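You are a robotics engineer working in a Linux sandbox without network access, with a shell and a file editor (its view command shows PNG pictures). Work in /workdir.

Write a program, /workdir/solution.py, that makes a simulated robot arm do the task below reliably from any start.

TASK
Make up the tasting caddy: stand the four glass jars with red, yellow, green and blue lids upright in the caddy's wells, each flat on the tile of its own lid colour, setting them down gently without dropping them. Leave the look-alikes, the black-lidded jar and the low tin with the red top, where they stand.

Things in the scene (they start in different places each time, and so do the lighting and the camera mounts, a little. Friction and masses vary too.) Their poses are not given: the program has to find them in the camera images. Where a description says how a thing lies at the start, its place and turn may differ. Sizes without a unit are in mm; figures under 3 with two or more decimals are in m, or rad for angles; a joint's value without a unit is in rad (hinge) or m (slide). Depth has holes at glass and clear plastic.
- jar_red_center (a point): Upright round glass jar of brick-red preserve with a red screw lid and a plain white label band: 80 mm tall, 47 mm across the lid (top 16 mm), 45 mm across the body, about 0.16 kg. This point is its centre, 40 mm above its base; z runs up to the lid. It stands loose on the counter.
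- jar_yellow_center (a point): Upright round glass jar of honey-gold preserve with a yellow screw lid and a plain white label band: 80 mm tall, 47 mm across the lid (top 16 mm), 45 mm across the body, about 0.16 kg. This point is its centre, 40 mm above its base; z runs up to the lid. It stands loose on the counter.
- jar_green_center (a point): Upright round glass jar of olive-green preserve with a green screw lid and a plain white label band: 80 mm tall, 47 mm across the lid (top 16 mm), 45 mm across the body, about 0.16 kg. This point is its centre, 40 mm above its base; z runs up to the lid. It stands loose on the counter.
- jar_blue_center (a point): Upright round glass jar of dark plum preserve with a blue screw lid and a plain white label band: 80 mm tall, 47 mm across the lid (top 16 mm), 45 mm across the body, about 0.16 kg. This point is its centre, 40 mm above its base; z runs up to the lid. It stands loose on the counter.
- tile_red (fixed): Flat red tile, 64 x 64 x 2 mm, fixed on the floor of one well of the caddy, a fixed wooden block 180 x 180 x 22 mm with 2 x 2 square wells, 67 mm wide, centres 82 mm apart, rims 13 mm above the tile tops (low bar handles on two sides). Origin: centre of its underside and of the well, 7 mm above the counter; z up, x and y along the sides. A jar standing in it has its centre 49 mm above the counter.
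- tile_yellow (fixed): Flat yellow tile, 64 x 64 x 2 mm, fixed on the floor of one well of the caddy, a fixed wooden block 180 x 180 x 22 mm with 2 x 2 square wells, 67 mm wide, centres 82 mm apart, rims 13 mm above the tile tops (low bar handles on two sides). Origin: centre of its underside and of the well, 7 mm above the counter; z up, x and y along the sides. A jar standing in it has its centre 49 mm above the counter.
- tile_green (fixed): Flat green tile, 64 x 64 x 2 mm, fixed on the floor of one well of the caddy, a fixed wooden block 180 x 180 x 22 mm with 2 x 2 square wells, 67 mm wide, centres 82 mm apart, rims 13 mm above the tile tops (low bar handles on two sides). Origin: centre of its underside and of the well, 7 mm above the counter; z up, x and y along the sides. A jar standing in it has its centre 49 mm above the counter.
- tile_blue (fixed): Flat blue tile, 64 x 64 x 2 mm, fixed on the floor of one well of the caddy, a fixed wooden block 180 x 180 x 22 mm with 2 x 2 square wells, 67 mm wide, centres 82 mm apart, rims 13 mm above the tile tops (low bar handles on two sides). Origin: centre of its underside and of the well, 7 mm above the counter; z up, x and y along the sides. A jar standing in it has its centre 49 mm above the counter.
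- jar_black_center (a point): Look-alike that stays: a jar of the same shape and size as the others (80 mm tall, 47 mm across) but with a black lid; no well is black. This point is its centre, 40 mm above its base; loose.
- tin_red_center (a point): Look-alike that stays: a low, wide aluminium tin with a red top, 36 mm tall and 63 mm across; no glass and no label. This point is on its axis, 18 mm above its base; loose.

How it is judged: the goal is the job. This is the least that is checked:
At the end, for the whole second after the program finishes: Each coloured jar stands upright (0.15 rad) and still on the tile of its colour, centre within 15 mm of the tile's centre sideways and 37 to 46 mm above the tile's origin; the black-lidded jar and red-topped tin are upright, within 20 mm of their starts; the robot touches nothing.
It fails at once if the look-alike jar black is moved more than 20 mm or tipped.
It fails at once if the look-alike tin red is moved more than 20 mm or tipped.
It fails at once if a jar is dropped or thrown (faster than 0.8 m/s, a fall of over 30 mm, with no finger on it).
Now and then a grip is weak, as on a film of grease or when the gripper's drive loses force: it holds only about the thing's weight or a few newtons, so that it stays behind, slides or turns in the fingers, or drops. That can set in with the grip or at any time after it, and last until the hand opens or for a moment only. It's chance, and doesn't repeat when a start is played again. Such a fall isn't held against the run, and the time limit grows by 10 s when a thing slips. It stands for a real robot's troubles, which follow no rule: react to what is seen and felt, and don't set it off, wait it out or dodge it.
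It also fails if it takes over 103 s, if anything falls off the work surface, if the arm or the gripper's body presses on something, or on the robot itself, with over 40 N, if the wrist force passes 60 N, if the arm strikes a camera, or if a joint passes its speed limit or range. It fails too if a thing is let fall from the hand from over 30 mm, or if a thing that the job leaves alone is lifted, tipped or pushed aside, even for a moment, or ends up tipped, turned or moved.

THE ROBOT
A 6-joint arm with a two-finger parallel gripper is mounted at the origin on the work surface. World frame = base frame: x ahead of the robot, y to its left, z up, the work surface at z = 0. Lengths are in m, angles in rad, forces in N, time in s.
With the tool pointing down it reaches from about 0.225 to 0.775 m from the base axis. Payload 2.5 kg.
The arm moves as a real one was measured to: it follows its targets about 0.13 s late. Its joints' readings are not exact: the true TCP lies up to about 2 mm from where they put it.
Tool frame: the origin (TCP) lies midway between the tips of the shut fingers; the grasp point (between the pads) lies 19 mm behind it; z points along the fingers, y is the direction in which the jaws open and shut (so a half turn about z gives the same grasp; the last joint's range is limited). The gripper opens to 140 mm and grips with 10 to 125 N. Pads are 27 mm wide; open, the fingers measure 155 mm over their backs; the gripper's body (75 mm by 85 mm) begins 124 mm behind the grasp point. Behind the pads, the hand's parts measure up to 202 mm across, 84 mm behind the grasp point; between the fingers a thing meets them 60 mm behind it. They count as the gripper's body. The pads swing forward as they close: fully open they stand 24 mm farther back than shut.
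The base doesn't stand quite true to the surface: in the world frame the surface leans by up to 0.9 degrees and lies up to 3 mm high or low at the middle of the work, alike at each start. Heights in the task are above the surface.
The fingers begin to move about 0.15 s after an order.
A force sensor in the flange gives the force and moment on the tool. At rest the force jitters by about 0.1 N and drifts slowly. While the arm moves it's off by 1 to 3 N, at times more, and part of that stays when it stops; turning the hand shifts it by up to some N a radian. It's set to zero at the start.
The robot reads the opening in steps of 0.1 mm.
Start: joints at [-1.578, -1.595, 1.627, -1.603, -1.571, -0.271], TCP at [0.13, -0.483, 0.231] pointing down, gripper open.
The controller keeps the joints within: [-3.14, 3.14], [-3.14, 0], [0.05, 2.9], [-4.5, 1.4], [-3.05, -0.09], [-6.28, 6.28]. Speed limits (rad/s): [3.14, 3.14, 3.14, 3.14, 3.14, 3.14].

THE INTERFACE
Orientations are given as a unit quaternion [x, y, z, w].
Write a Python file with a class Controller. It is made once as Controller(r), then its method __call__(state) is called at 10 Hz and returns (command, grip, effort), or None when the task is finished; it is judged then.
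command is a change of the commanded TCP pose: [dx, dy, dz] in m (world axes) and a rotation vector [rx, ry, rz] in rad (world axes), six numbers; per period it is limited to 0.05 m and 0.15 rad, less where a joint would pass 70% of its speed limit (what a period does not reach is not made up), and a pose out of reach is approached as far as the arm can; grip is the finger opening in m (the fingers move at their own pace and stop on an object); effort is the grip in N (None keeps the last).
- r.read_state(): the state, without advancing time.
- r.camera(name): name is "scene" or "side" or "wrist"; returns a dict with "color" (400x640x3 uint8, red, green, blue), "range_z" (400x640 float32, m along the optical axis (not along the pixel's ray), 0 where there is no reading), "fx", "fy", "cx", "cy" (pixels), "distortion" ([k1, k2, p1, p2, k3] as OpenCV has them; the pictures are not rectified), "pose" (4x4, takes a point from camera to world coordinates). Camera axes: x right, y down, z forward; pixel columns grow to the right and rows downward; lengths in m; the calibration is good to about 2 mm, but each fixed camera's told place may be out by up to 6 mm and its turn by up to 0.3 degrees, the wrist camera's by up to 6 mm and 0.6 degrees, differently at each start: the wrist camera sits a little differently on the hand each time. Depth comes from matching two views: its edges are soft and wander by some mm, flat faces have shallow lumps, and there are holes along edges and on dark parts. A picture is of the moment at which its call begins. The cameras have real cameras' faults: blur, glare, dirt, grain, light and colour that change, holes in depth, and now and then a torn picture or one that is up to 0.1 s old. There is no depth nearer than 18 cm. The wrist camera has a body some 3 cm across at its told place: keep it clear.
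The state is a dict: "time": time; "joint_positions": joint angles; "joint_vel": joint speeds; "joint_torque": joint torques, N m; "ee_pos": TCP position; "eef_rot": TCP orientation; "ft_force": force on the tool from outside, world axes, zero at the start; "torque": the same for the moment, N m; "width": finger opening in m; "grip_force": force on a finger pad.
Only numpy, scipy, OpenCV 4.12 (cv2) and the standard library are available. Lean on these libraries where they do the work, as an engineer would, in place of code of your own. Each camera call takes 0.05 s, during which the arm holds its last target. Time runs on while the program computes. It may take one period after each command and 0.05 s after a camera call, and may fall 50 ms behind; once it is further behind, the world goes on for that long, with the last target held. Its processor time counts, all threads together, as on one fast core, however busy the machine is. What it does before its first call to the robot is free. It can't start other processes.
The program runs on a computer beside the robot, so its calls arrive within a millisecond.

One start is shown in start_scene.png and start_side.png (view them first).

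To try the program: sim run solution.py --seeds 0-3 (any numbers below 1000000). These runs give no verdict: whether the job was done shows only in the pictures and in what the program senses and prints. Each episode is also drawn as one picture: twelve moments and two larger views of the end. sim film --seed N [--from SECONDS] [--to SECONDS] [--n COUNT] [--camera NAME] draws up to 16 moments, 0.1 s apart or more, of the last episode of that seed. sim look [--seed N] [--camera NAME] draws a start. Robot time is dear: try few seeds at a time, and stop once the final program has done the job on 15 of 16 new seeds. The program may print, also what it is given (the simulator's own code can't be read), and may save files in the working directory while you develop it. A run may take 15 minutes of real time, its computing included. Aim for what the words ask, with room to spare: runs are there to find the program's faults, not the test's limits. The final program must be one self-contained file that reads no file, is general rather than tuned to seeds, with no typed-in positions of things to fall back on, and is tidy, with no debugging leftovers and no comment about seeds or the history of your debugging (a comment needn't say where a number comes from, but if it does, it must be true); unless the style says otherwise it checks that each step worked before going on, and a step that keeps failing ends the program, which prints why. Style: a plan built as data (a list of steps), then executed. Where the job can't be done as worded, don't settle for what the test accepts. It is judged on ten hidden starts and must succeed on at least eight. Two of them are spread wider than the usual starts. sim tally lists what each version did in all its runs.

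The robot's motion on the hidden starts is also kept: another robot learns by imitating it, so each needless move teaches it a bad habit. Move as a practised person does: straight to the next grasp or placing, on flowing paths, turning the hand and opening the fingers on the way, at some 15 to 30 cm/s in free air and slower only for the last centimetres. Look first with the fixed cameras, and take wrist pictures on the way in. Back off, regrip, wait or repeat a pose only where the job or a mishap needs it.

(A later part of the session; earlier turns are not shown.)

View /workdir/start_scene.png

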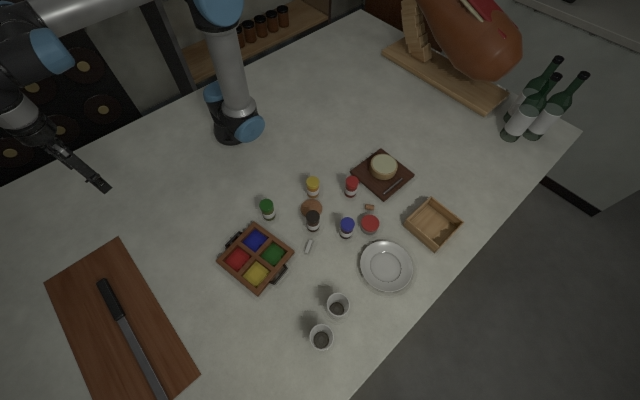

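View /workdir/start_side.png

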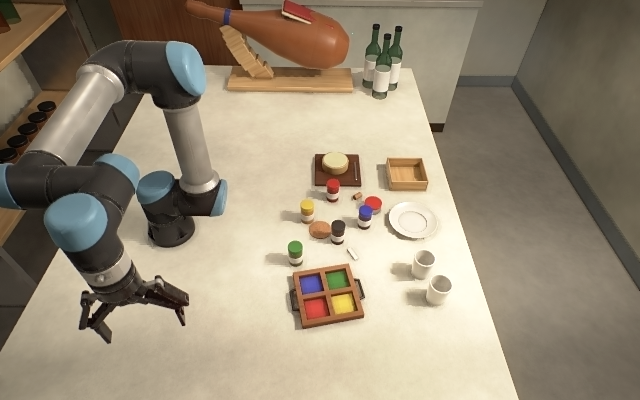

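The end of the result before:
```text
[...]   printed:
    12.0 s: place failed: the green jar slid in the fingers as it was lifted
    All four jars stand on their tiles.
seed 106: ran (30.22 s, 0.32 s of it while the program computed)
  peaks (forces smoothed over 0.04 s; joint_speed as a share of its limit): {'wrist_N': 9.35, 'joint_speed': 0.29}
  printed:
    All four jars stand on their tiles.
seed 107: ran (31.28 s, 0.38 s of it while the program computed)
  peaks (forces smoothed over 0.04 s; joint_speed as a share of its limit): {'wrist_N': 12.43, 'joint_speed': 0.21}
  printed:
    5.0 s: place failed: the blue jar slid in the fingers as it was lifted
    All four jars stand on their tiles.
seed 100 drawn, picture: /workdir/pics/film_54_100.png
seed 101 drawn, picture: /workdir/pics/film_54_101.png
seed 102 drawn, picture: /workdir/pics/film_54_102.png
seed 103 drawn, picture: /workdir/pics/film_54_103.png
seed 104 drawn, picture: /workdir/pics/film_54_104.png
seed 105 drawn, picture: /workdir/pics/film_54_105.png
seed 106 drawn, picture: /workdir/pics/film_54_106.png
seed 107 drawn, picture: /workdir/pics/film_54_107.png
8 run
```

```bash
cd /workdir; sim run solution.py --seeds 108-115; cat > ends.py <<'E'
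import cv2,glob,numpy as np
for name,lo in(('a',100),('b',108)):
    o=[]
    for s in range(lo,lo+8):
        im=cv2.imread(sorted(glob.glob(f'pics/film_*_{s}.png'))[-1])
        a,b=im[60:200,100:260],im[510:650,1000:1160]
        t=np.hstack([cv2.resize(np.vstack([a,b]),(257,450)),im[675:,130:470],im[675:,800:1150]]);cv2.putText(t,str(s),(5,20),0,.7,(0,255,255),2);o.append(t)
    cv2.imwrite(name+'.png',np.vstack([np.hstack(o[i:i+2]) for i in range(0,8,2)]))
E
python3 ends.py
```

View /workdir/a.png

View /workdir/b.png

```text
seed 108: ran (29.48 s, 0.33 s of it while the program computed)
  peaks (forces smoothed over 0.04 s; joint_speed as a share of its limit): {'wrist_N': 11.41, 'joint_speed': 0.25}
  printed:
    All four jars stand on their tiles.
seed 109: ran (32.17 s, 0.37 s of it while the program computed)
  peaks (forces smoothed over 0.04 s; joint_speed as a share of its limit): {'wrist_N': 10.18, 'joint_speed': 0.39}
  printed:
    12.5 s: place failed: the green jar slid in the fingers as it was lifted
    All four jars stand on their tiles.
seed 110: ran (32.98 s, 0.28 s of it while the program computed)
  peaks (forces smoothed over 0.04 s; joint_speed as a share of its limit): {'wrist_N': 10.65, 'joint_speed': 0.33}
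  printed:
    4.8 s: place failed: the red jar slid in the fingers as it was lifted
    All four jars stand on their tiles.
seed 111: ran (32.81 s, 0.36 s of it while the program computed)
  peaks (forces smoothed over 0.04 s; joint_speed as a share of its limit): {'wrist_N': 17.43, 'joint_speed': 0.24}
  printed:
    All four jars stand on their tiles.
seed 112: ran (33.07 s, 0.38 s of it while the program computed)
  peaks (forces smoothed over 0.04 s; joint_speed as a share of its limit): {'wrist_N': 17.62, 'joint_speed': 0.24}
  printed:
    4.8 s: place failed: the red jar slid in the fingers as it was lifted
    20.3 s: place failed: the yellow jar slid in the fingers as it was lifted
    All four jars stand on their tiles.
seed 113: ran (33.47 s, 0.37 s of it while the program computed)
  peaks (forces smoothed over 0.04 s; joint_speed as a share of its limit): {'wrist_N': 13.91, 'joint_speed': 0.21}
  printed:
    25.1 s: place failed: the red jar slipped out of the fingers
    All four jars stand on their tiles.
seed 114: ran (34.16 s, 0.36 s of it while the program computed)
  peaks (forces smoothed over 0.04 s; joint_speed as a share of its limit): {'wrist_N': 16.33, 'joint_speed': 0.4}
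  printed:
    26.2 s: place failed: the green jar slid in the fingers as it was lifted
    All four jars stand on their tiles.
seed 115: ran (32.05 s, 0.25 s of it while the program computed)
  peaks (forces smoothed over 0.04 s; joint_speed as a share of its limit): {'wrist_N': 13.06, 'joint_speed': 0.34}
  printed:
    17.1 s: place failed: the blue jar slid in the fingers as it was lifted
    All four jars stand on their tiles.
seed 108 drawn, picture: /workdir/pics/film_62_108.png
seed 109 drawn, picture: /workdir/pics/film_62_109.png
seed 110 drawn, picture: /workdir/pics/film_62_110.png
seed 111 drawn, picture: /workdir/pics/film_62_111.png
seed 112 drawn, picture: /workdir/pics/film_62_112.png
seed 113 drawn, picture: /workdir/pics/film_62_113.png
seed 114 drawn, picture: /workdir/pics/film_62_114.png
seed 115 drawn, picture: /workdir/pics/film_62_115.png
8 run
```

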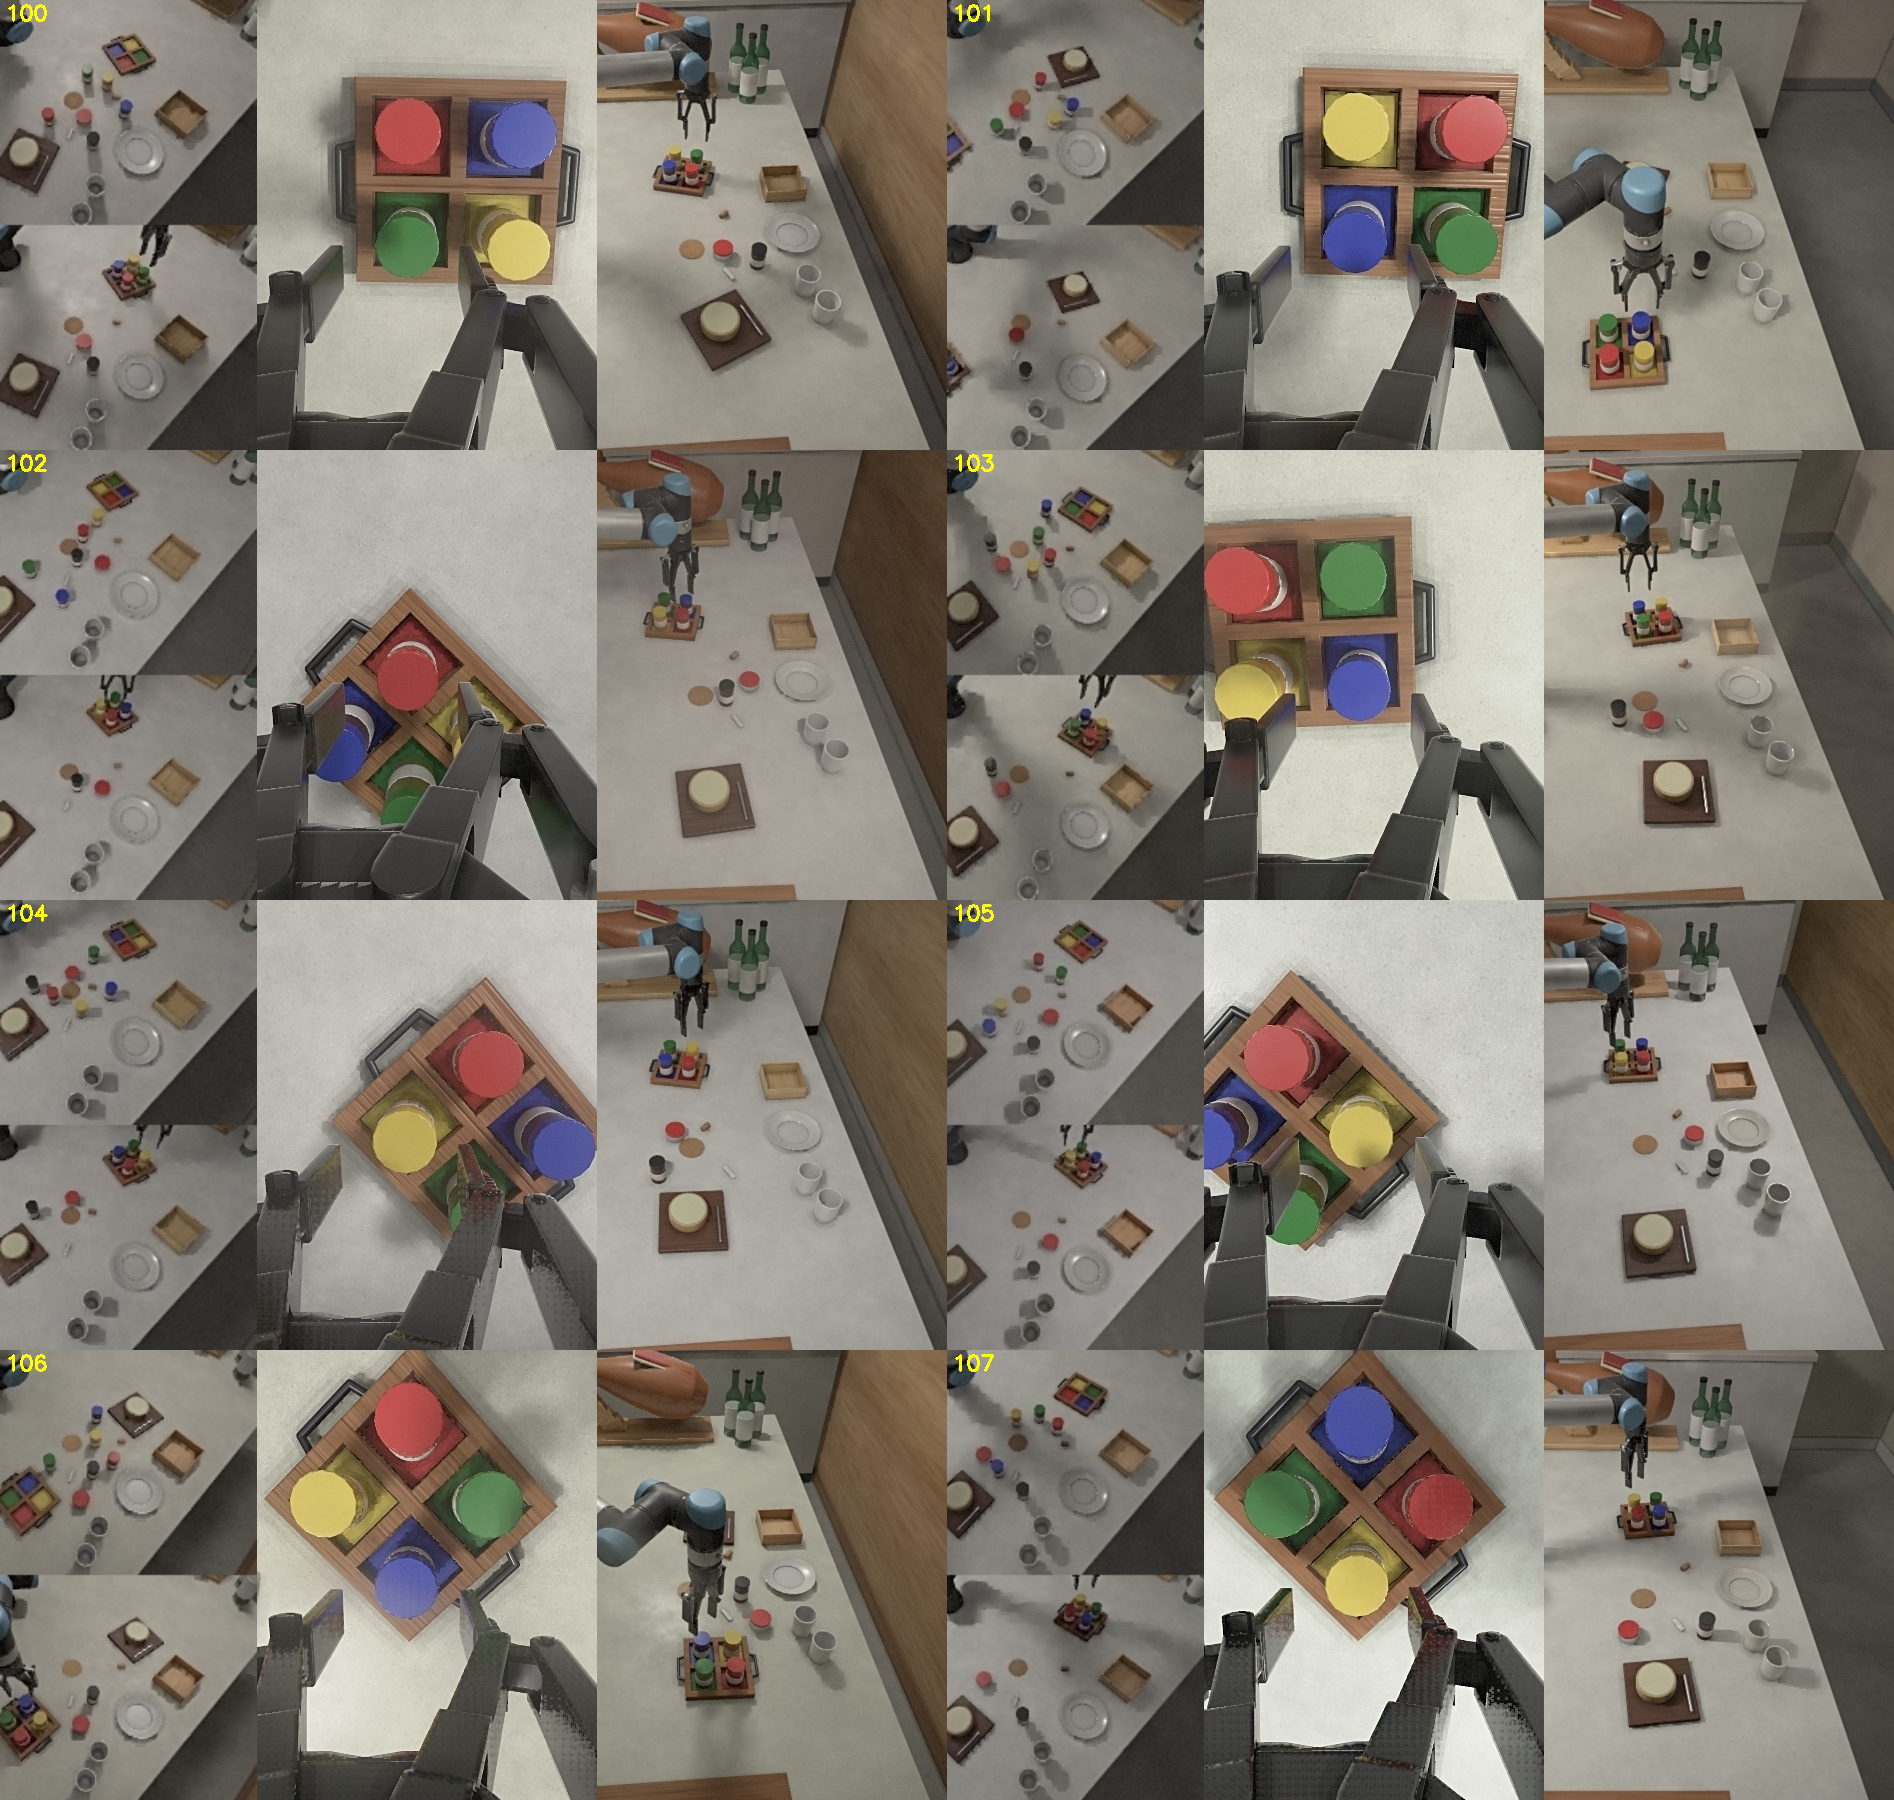

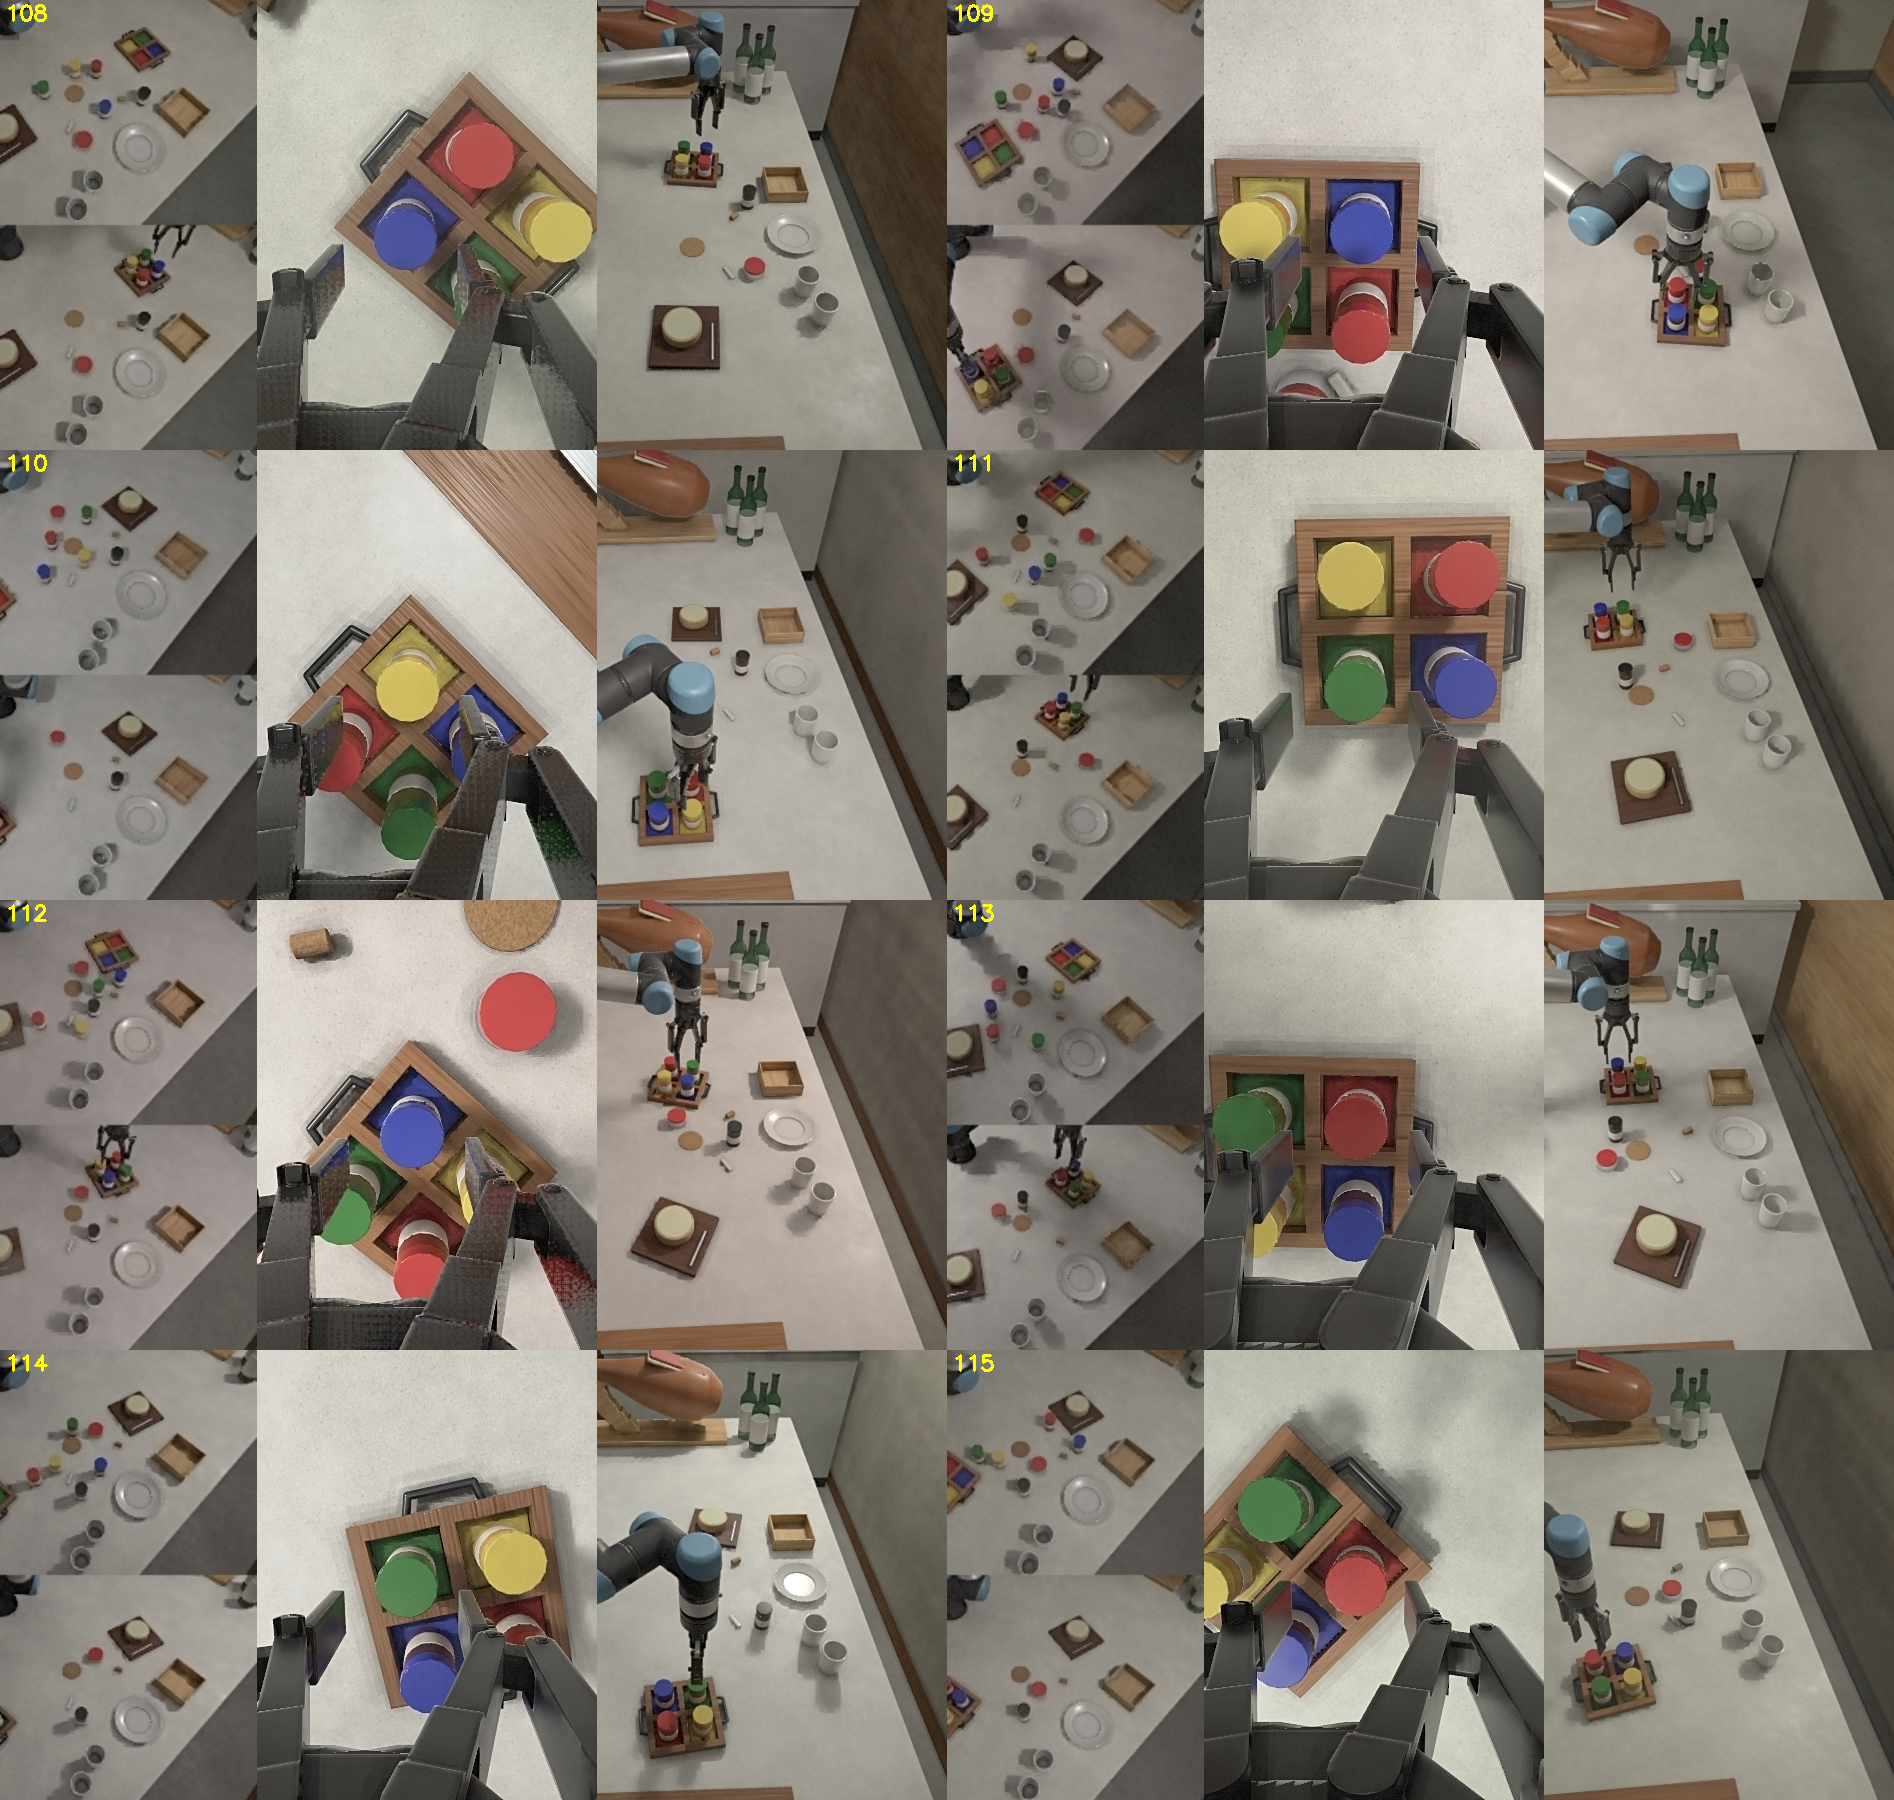

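```bash
cd /workdir; for a in "105 10.9 12.0" "107 3.9 5.0" "109 11.4 12.5" "110 3.7 4.8" "112 3.7 4.8" "112 19.2 20.3" "114 25.1 26.2" "115 16.0 17.1" "113 24.2 25.3"; do set -- $a; sim film --seed $1 --from $2 --to $3 --n 4 --camera wrist; done | awk '{print $2}' > fl.txt; cat fl.txt; python3 -c "
import cv2,numpy as np
o=[cv2.imread(f.strip()) for f in open('fl.txt')];print(o[0].shape)
o=[cv2.resize(x,None,fx=1000/x.shape[1],fy=1000/x.shape[1]) for x in o];o.append(o[0]*0)
cv2.imwrite('a.png',np.vstack([np.hstack(o[i:i+2]) for i in range(0,10,2)]))"; sim tally
```

View /workdir/a.png

```text
/workdir/pics/part_1_105.png
/workdir/pics/part_2_107.png
/workdir/pics/part_3_109.png
/workdir/pics/part_4_110.png
/workdir/pics/part_5_112.png
/workdir/pics/part_6_112.png
/workdir/pics/part_7_114.png
/workdir/pics/part_8_115.png
/workdir/pics/part_9_113.png
(900, 1200, 3)
version 1, grab.py: 24 runs, on seeds 0-7,20-35; peak wrist force 0 N, highest fall 0 mm, largest shift of a thing to be left alone 0 mm
version 2, exp1.py: 2 runs, on seeds 0-1; peak wrist force 24 N, highest fall 0 mm, largest shift of a thing to be left alone 0 mm
version 3, dev.py: 4 runs, on seeds 2-5; peak wrist force 11 N, highest fall 0 mm, largest shift of a thing to be left alone 0 mm
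version 4, dev.py: 6 runs, on seeds 6-11; peak wrist force 0 N, highest fall 0 mm, largest shift of a thing to be left alone 0 mm
version 5, dev.py: 6 runs, on seeds 6-11; peak wrist force 16 N, highest fall 0 mm, largest shift of a thing to be left alone 0 mm
version 6, dev.py: 2 runs, on seeds 12-13; peak wrist force 37 N, highest fall 19 mm, largest shift of a thing to be left alone 0 mm
version 7, dev.py: 2 runs, on seeds 12-13; peak wrist force 14 N, highest fall 19 mm, largest shift of a thing to be left alone 0 mm
version 8, solution.py as it stands: 16 runs, on seeds 100-115; peak wrist force 18 N, highest fall 1 mm, largest shift of a thing to be left alone 0 mm
```

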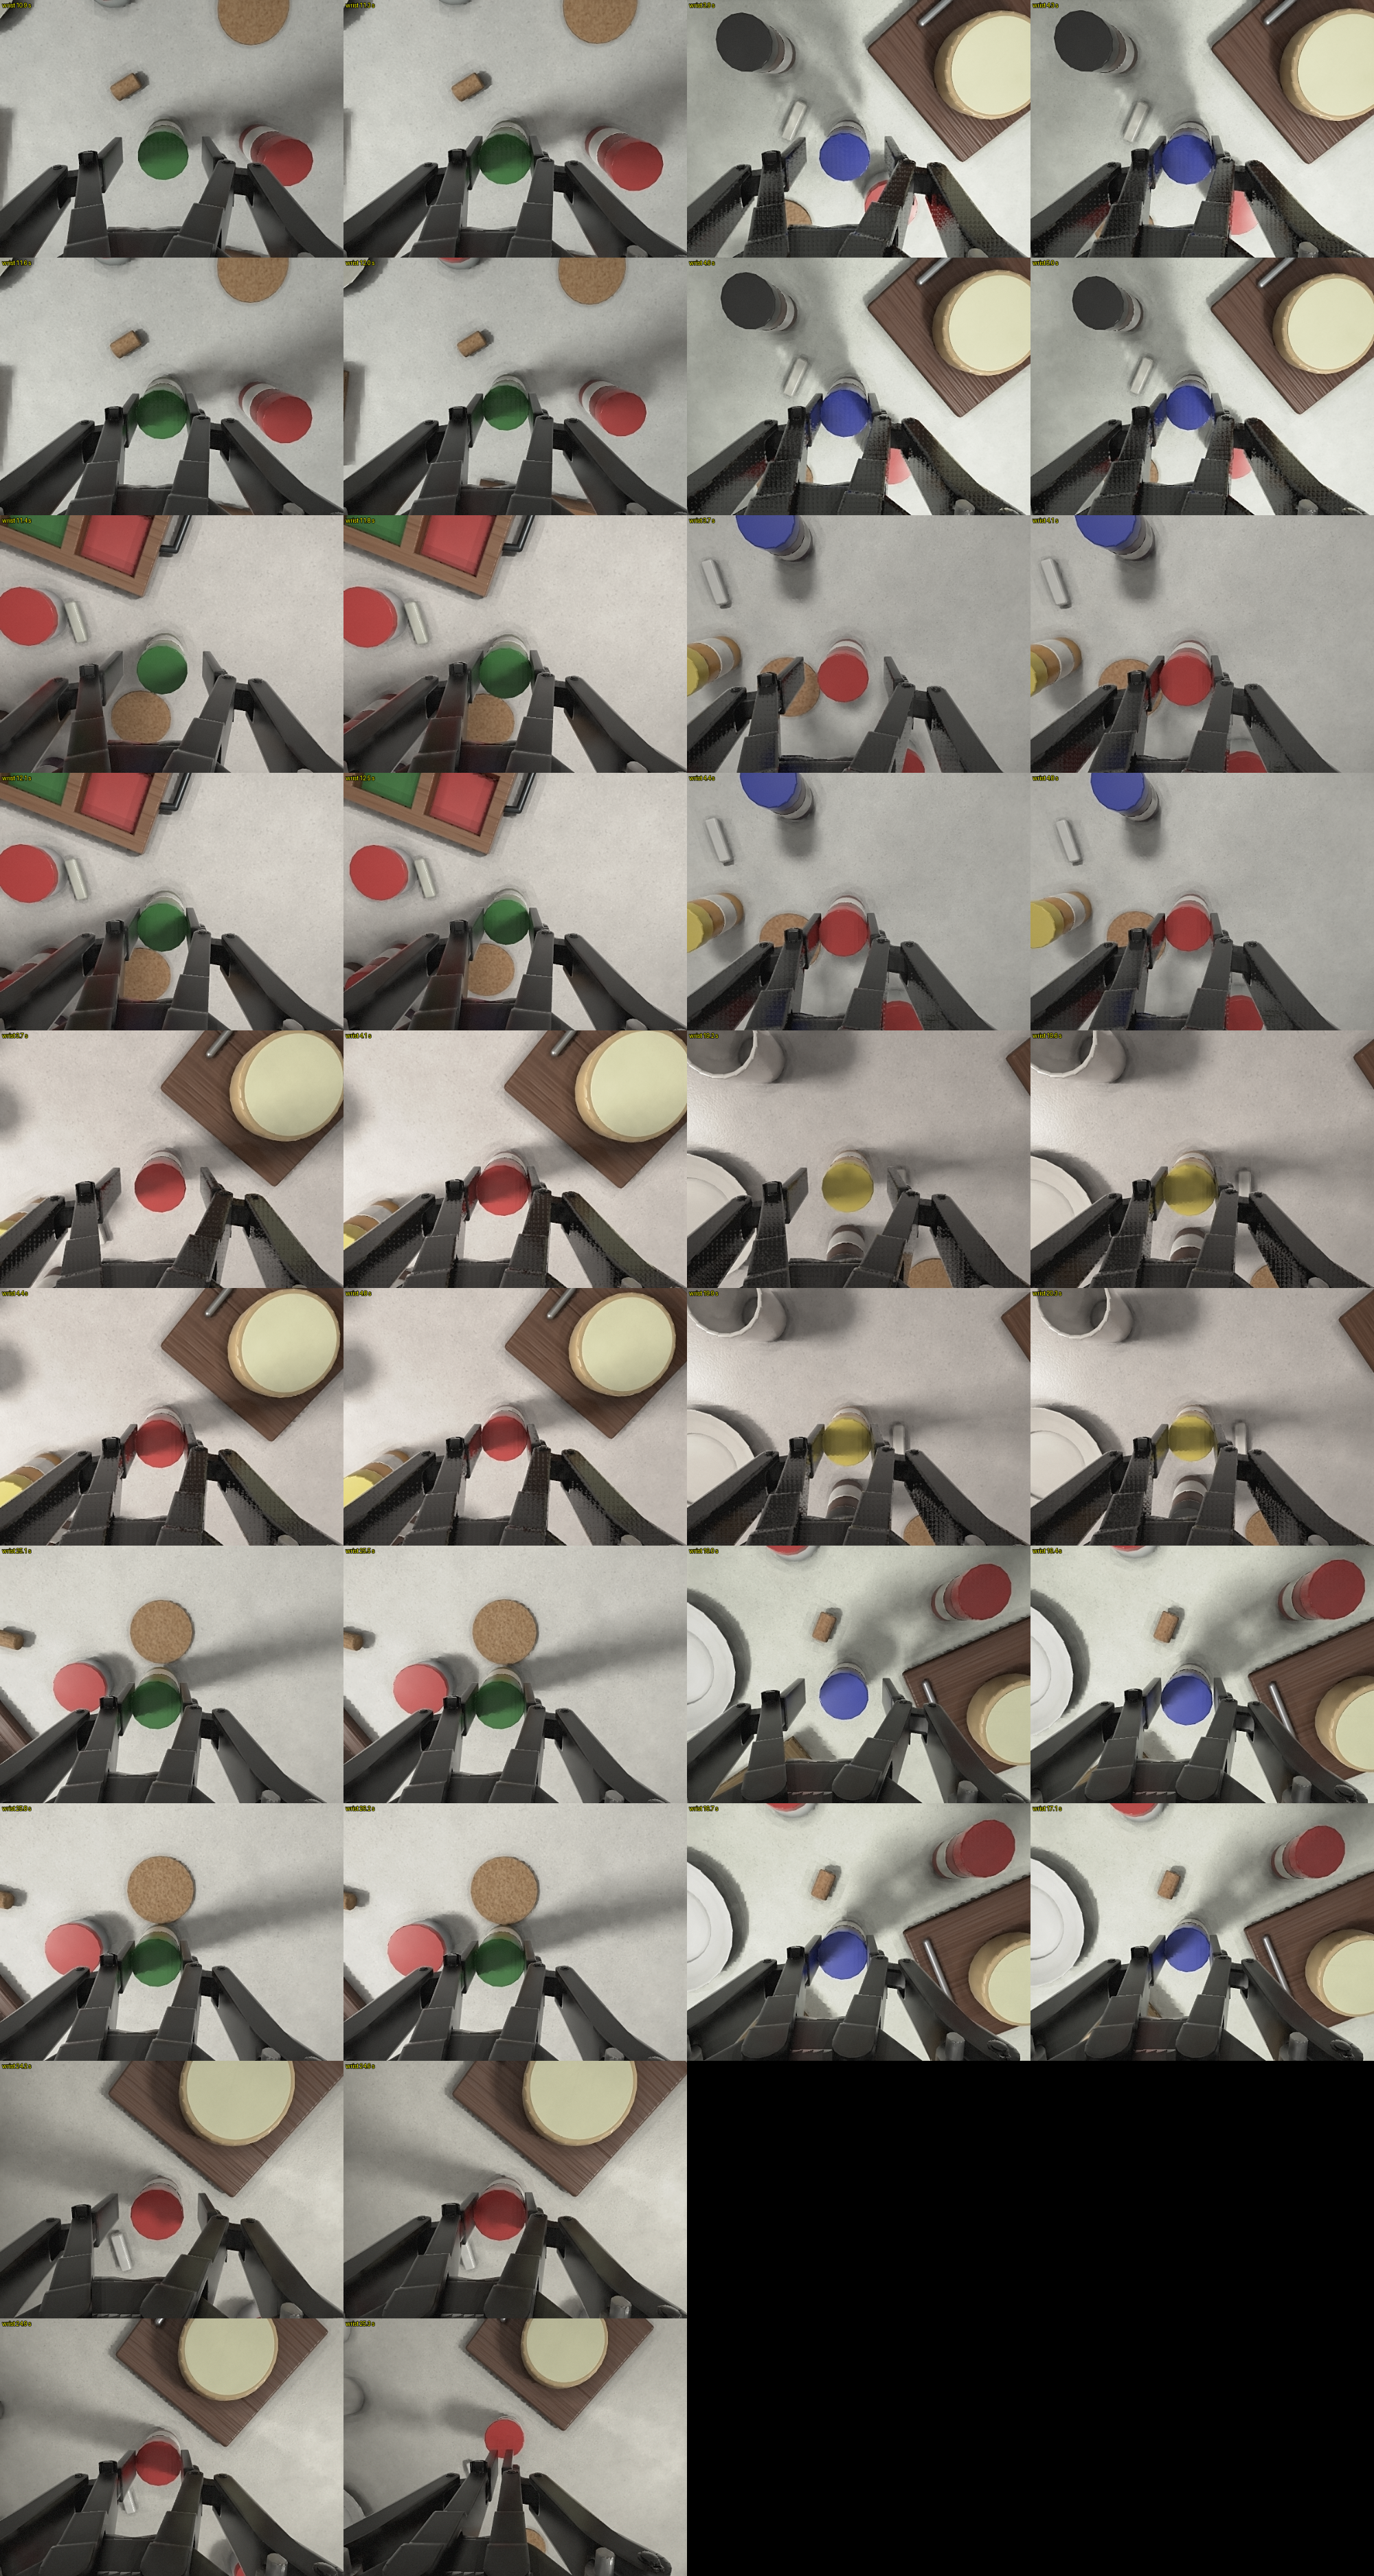

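```bash
cd /workdir; grep -nE "^(import|from) |seed|pickle|print\(|[^.]open\(" solution.py; python3 - <<'E'
import ast,re
s=open('solution.py').read();t=ast.parse(s)
n={x.name for x in ast.walk(t) if isinstance(x,(ast.FunctionDef,ast.ClassDef))}|{x.id for x in ast.walk(t) if isinstance(x,ast.Name) and x.id.isupper()}
print('unused:',[k for k in n if len(re.findall(r'\b'+k+r'\b',s))<2])
E
mkdir -p dev_scratch; for f in *.py *.bak fl.txt a.png b.png scene.png side.png; do [ $f = solution.py ] || mv $f dev_scratch/; done; rm -rf data __pycache__; ls; sim tally | tail -1
```

```text
11:import functools
12:import itertools
13:from collections import Counter
14:from typing import NamedTuple
16:import cv2
17:import numpy as np
18:from scipy import ndimage, optimize, spatial, special
19:from scipy.spatial.transform import Rotation
800:    def open(self, opening):
839:                print(f"Giving up after {MAX_TRIES} tries at '{step.action}': {trouble}")
847:                print(f"{self.robot.state['time']:.1f} s: {step.action} failed: {trouble}")
850:        print("All four jars stand on their tiles.")
unused: ['Controller', '__call__']
dev_scratch
pics
solution.py
start_scene.png
start_side.png
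version 8, solution.py as it stands: 16 runs, on seeds 100-115; peak wrist force 18 N, highest fall 1 mm, largest shift of a thing to be left alone 0 mm
```

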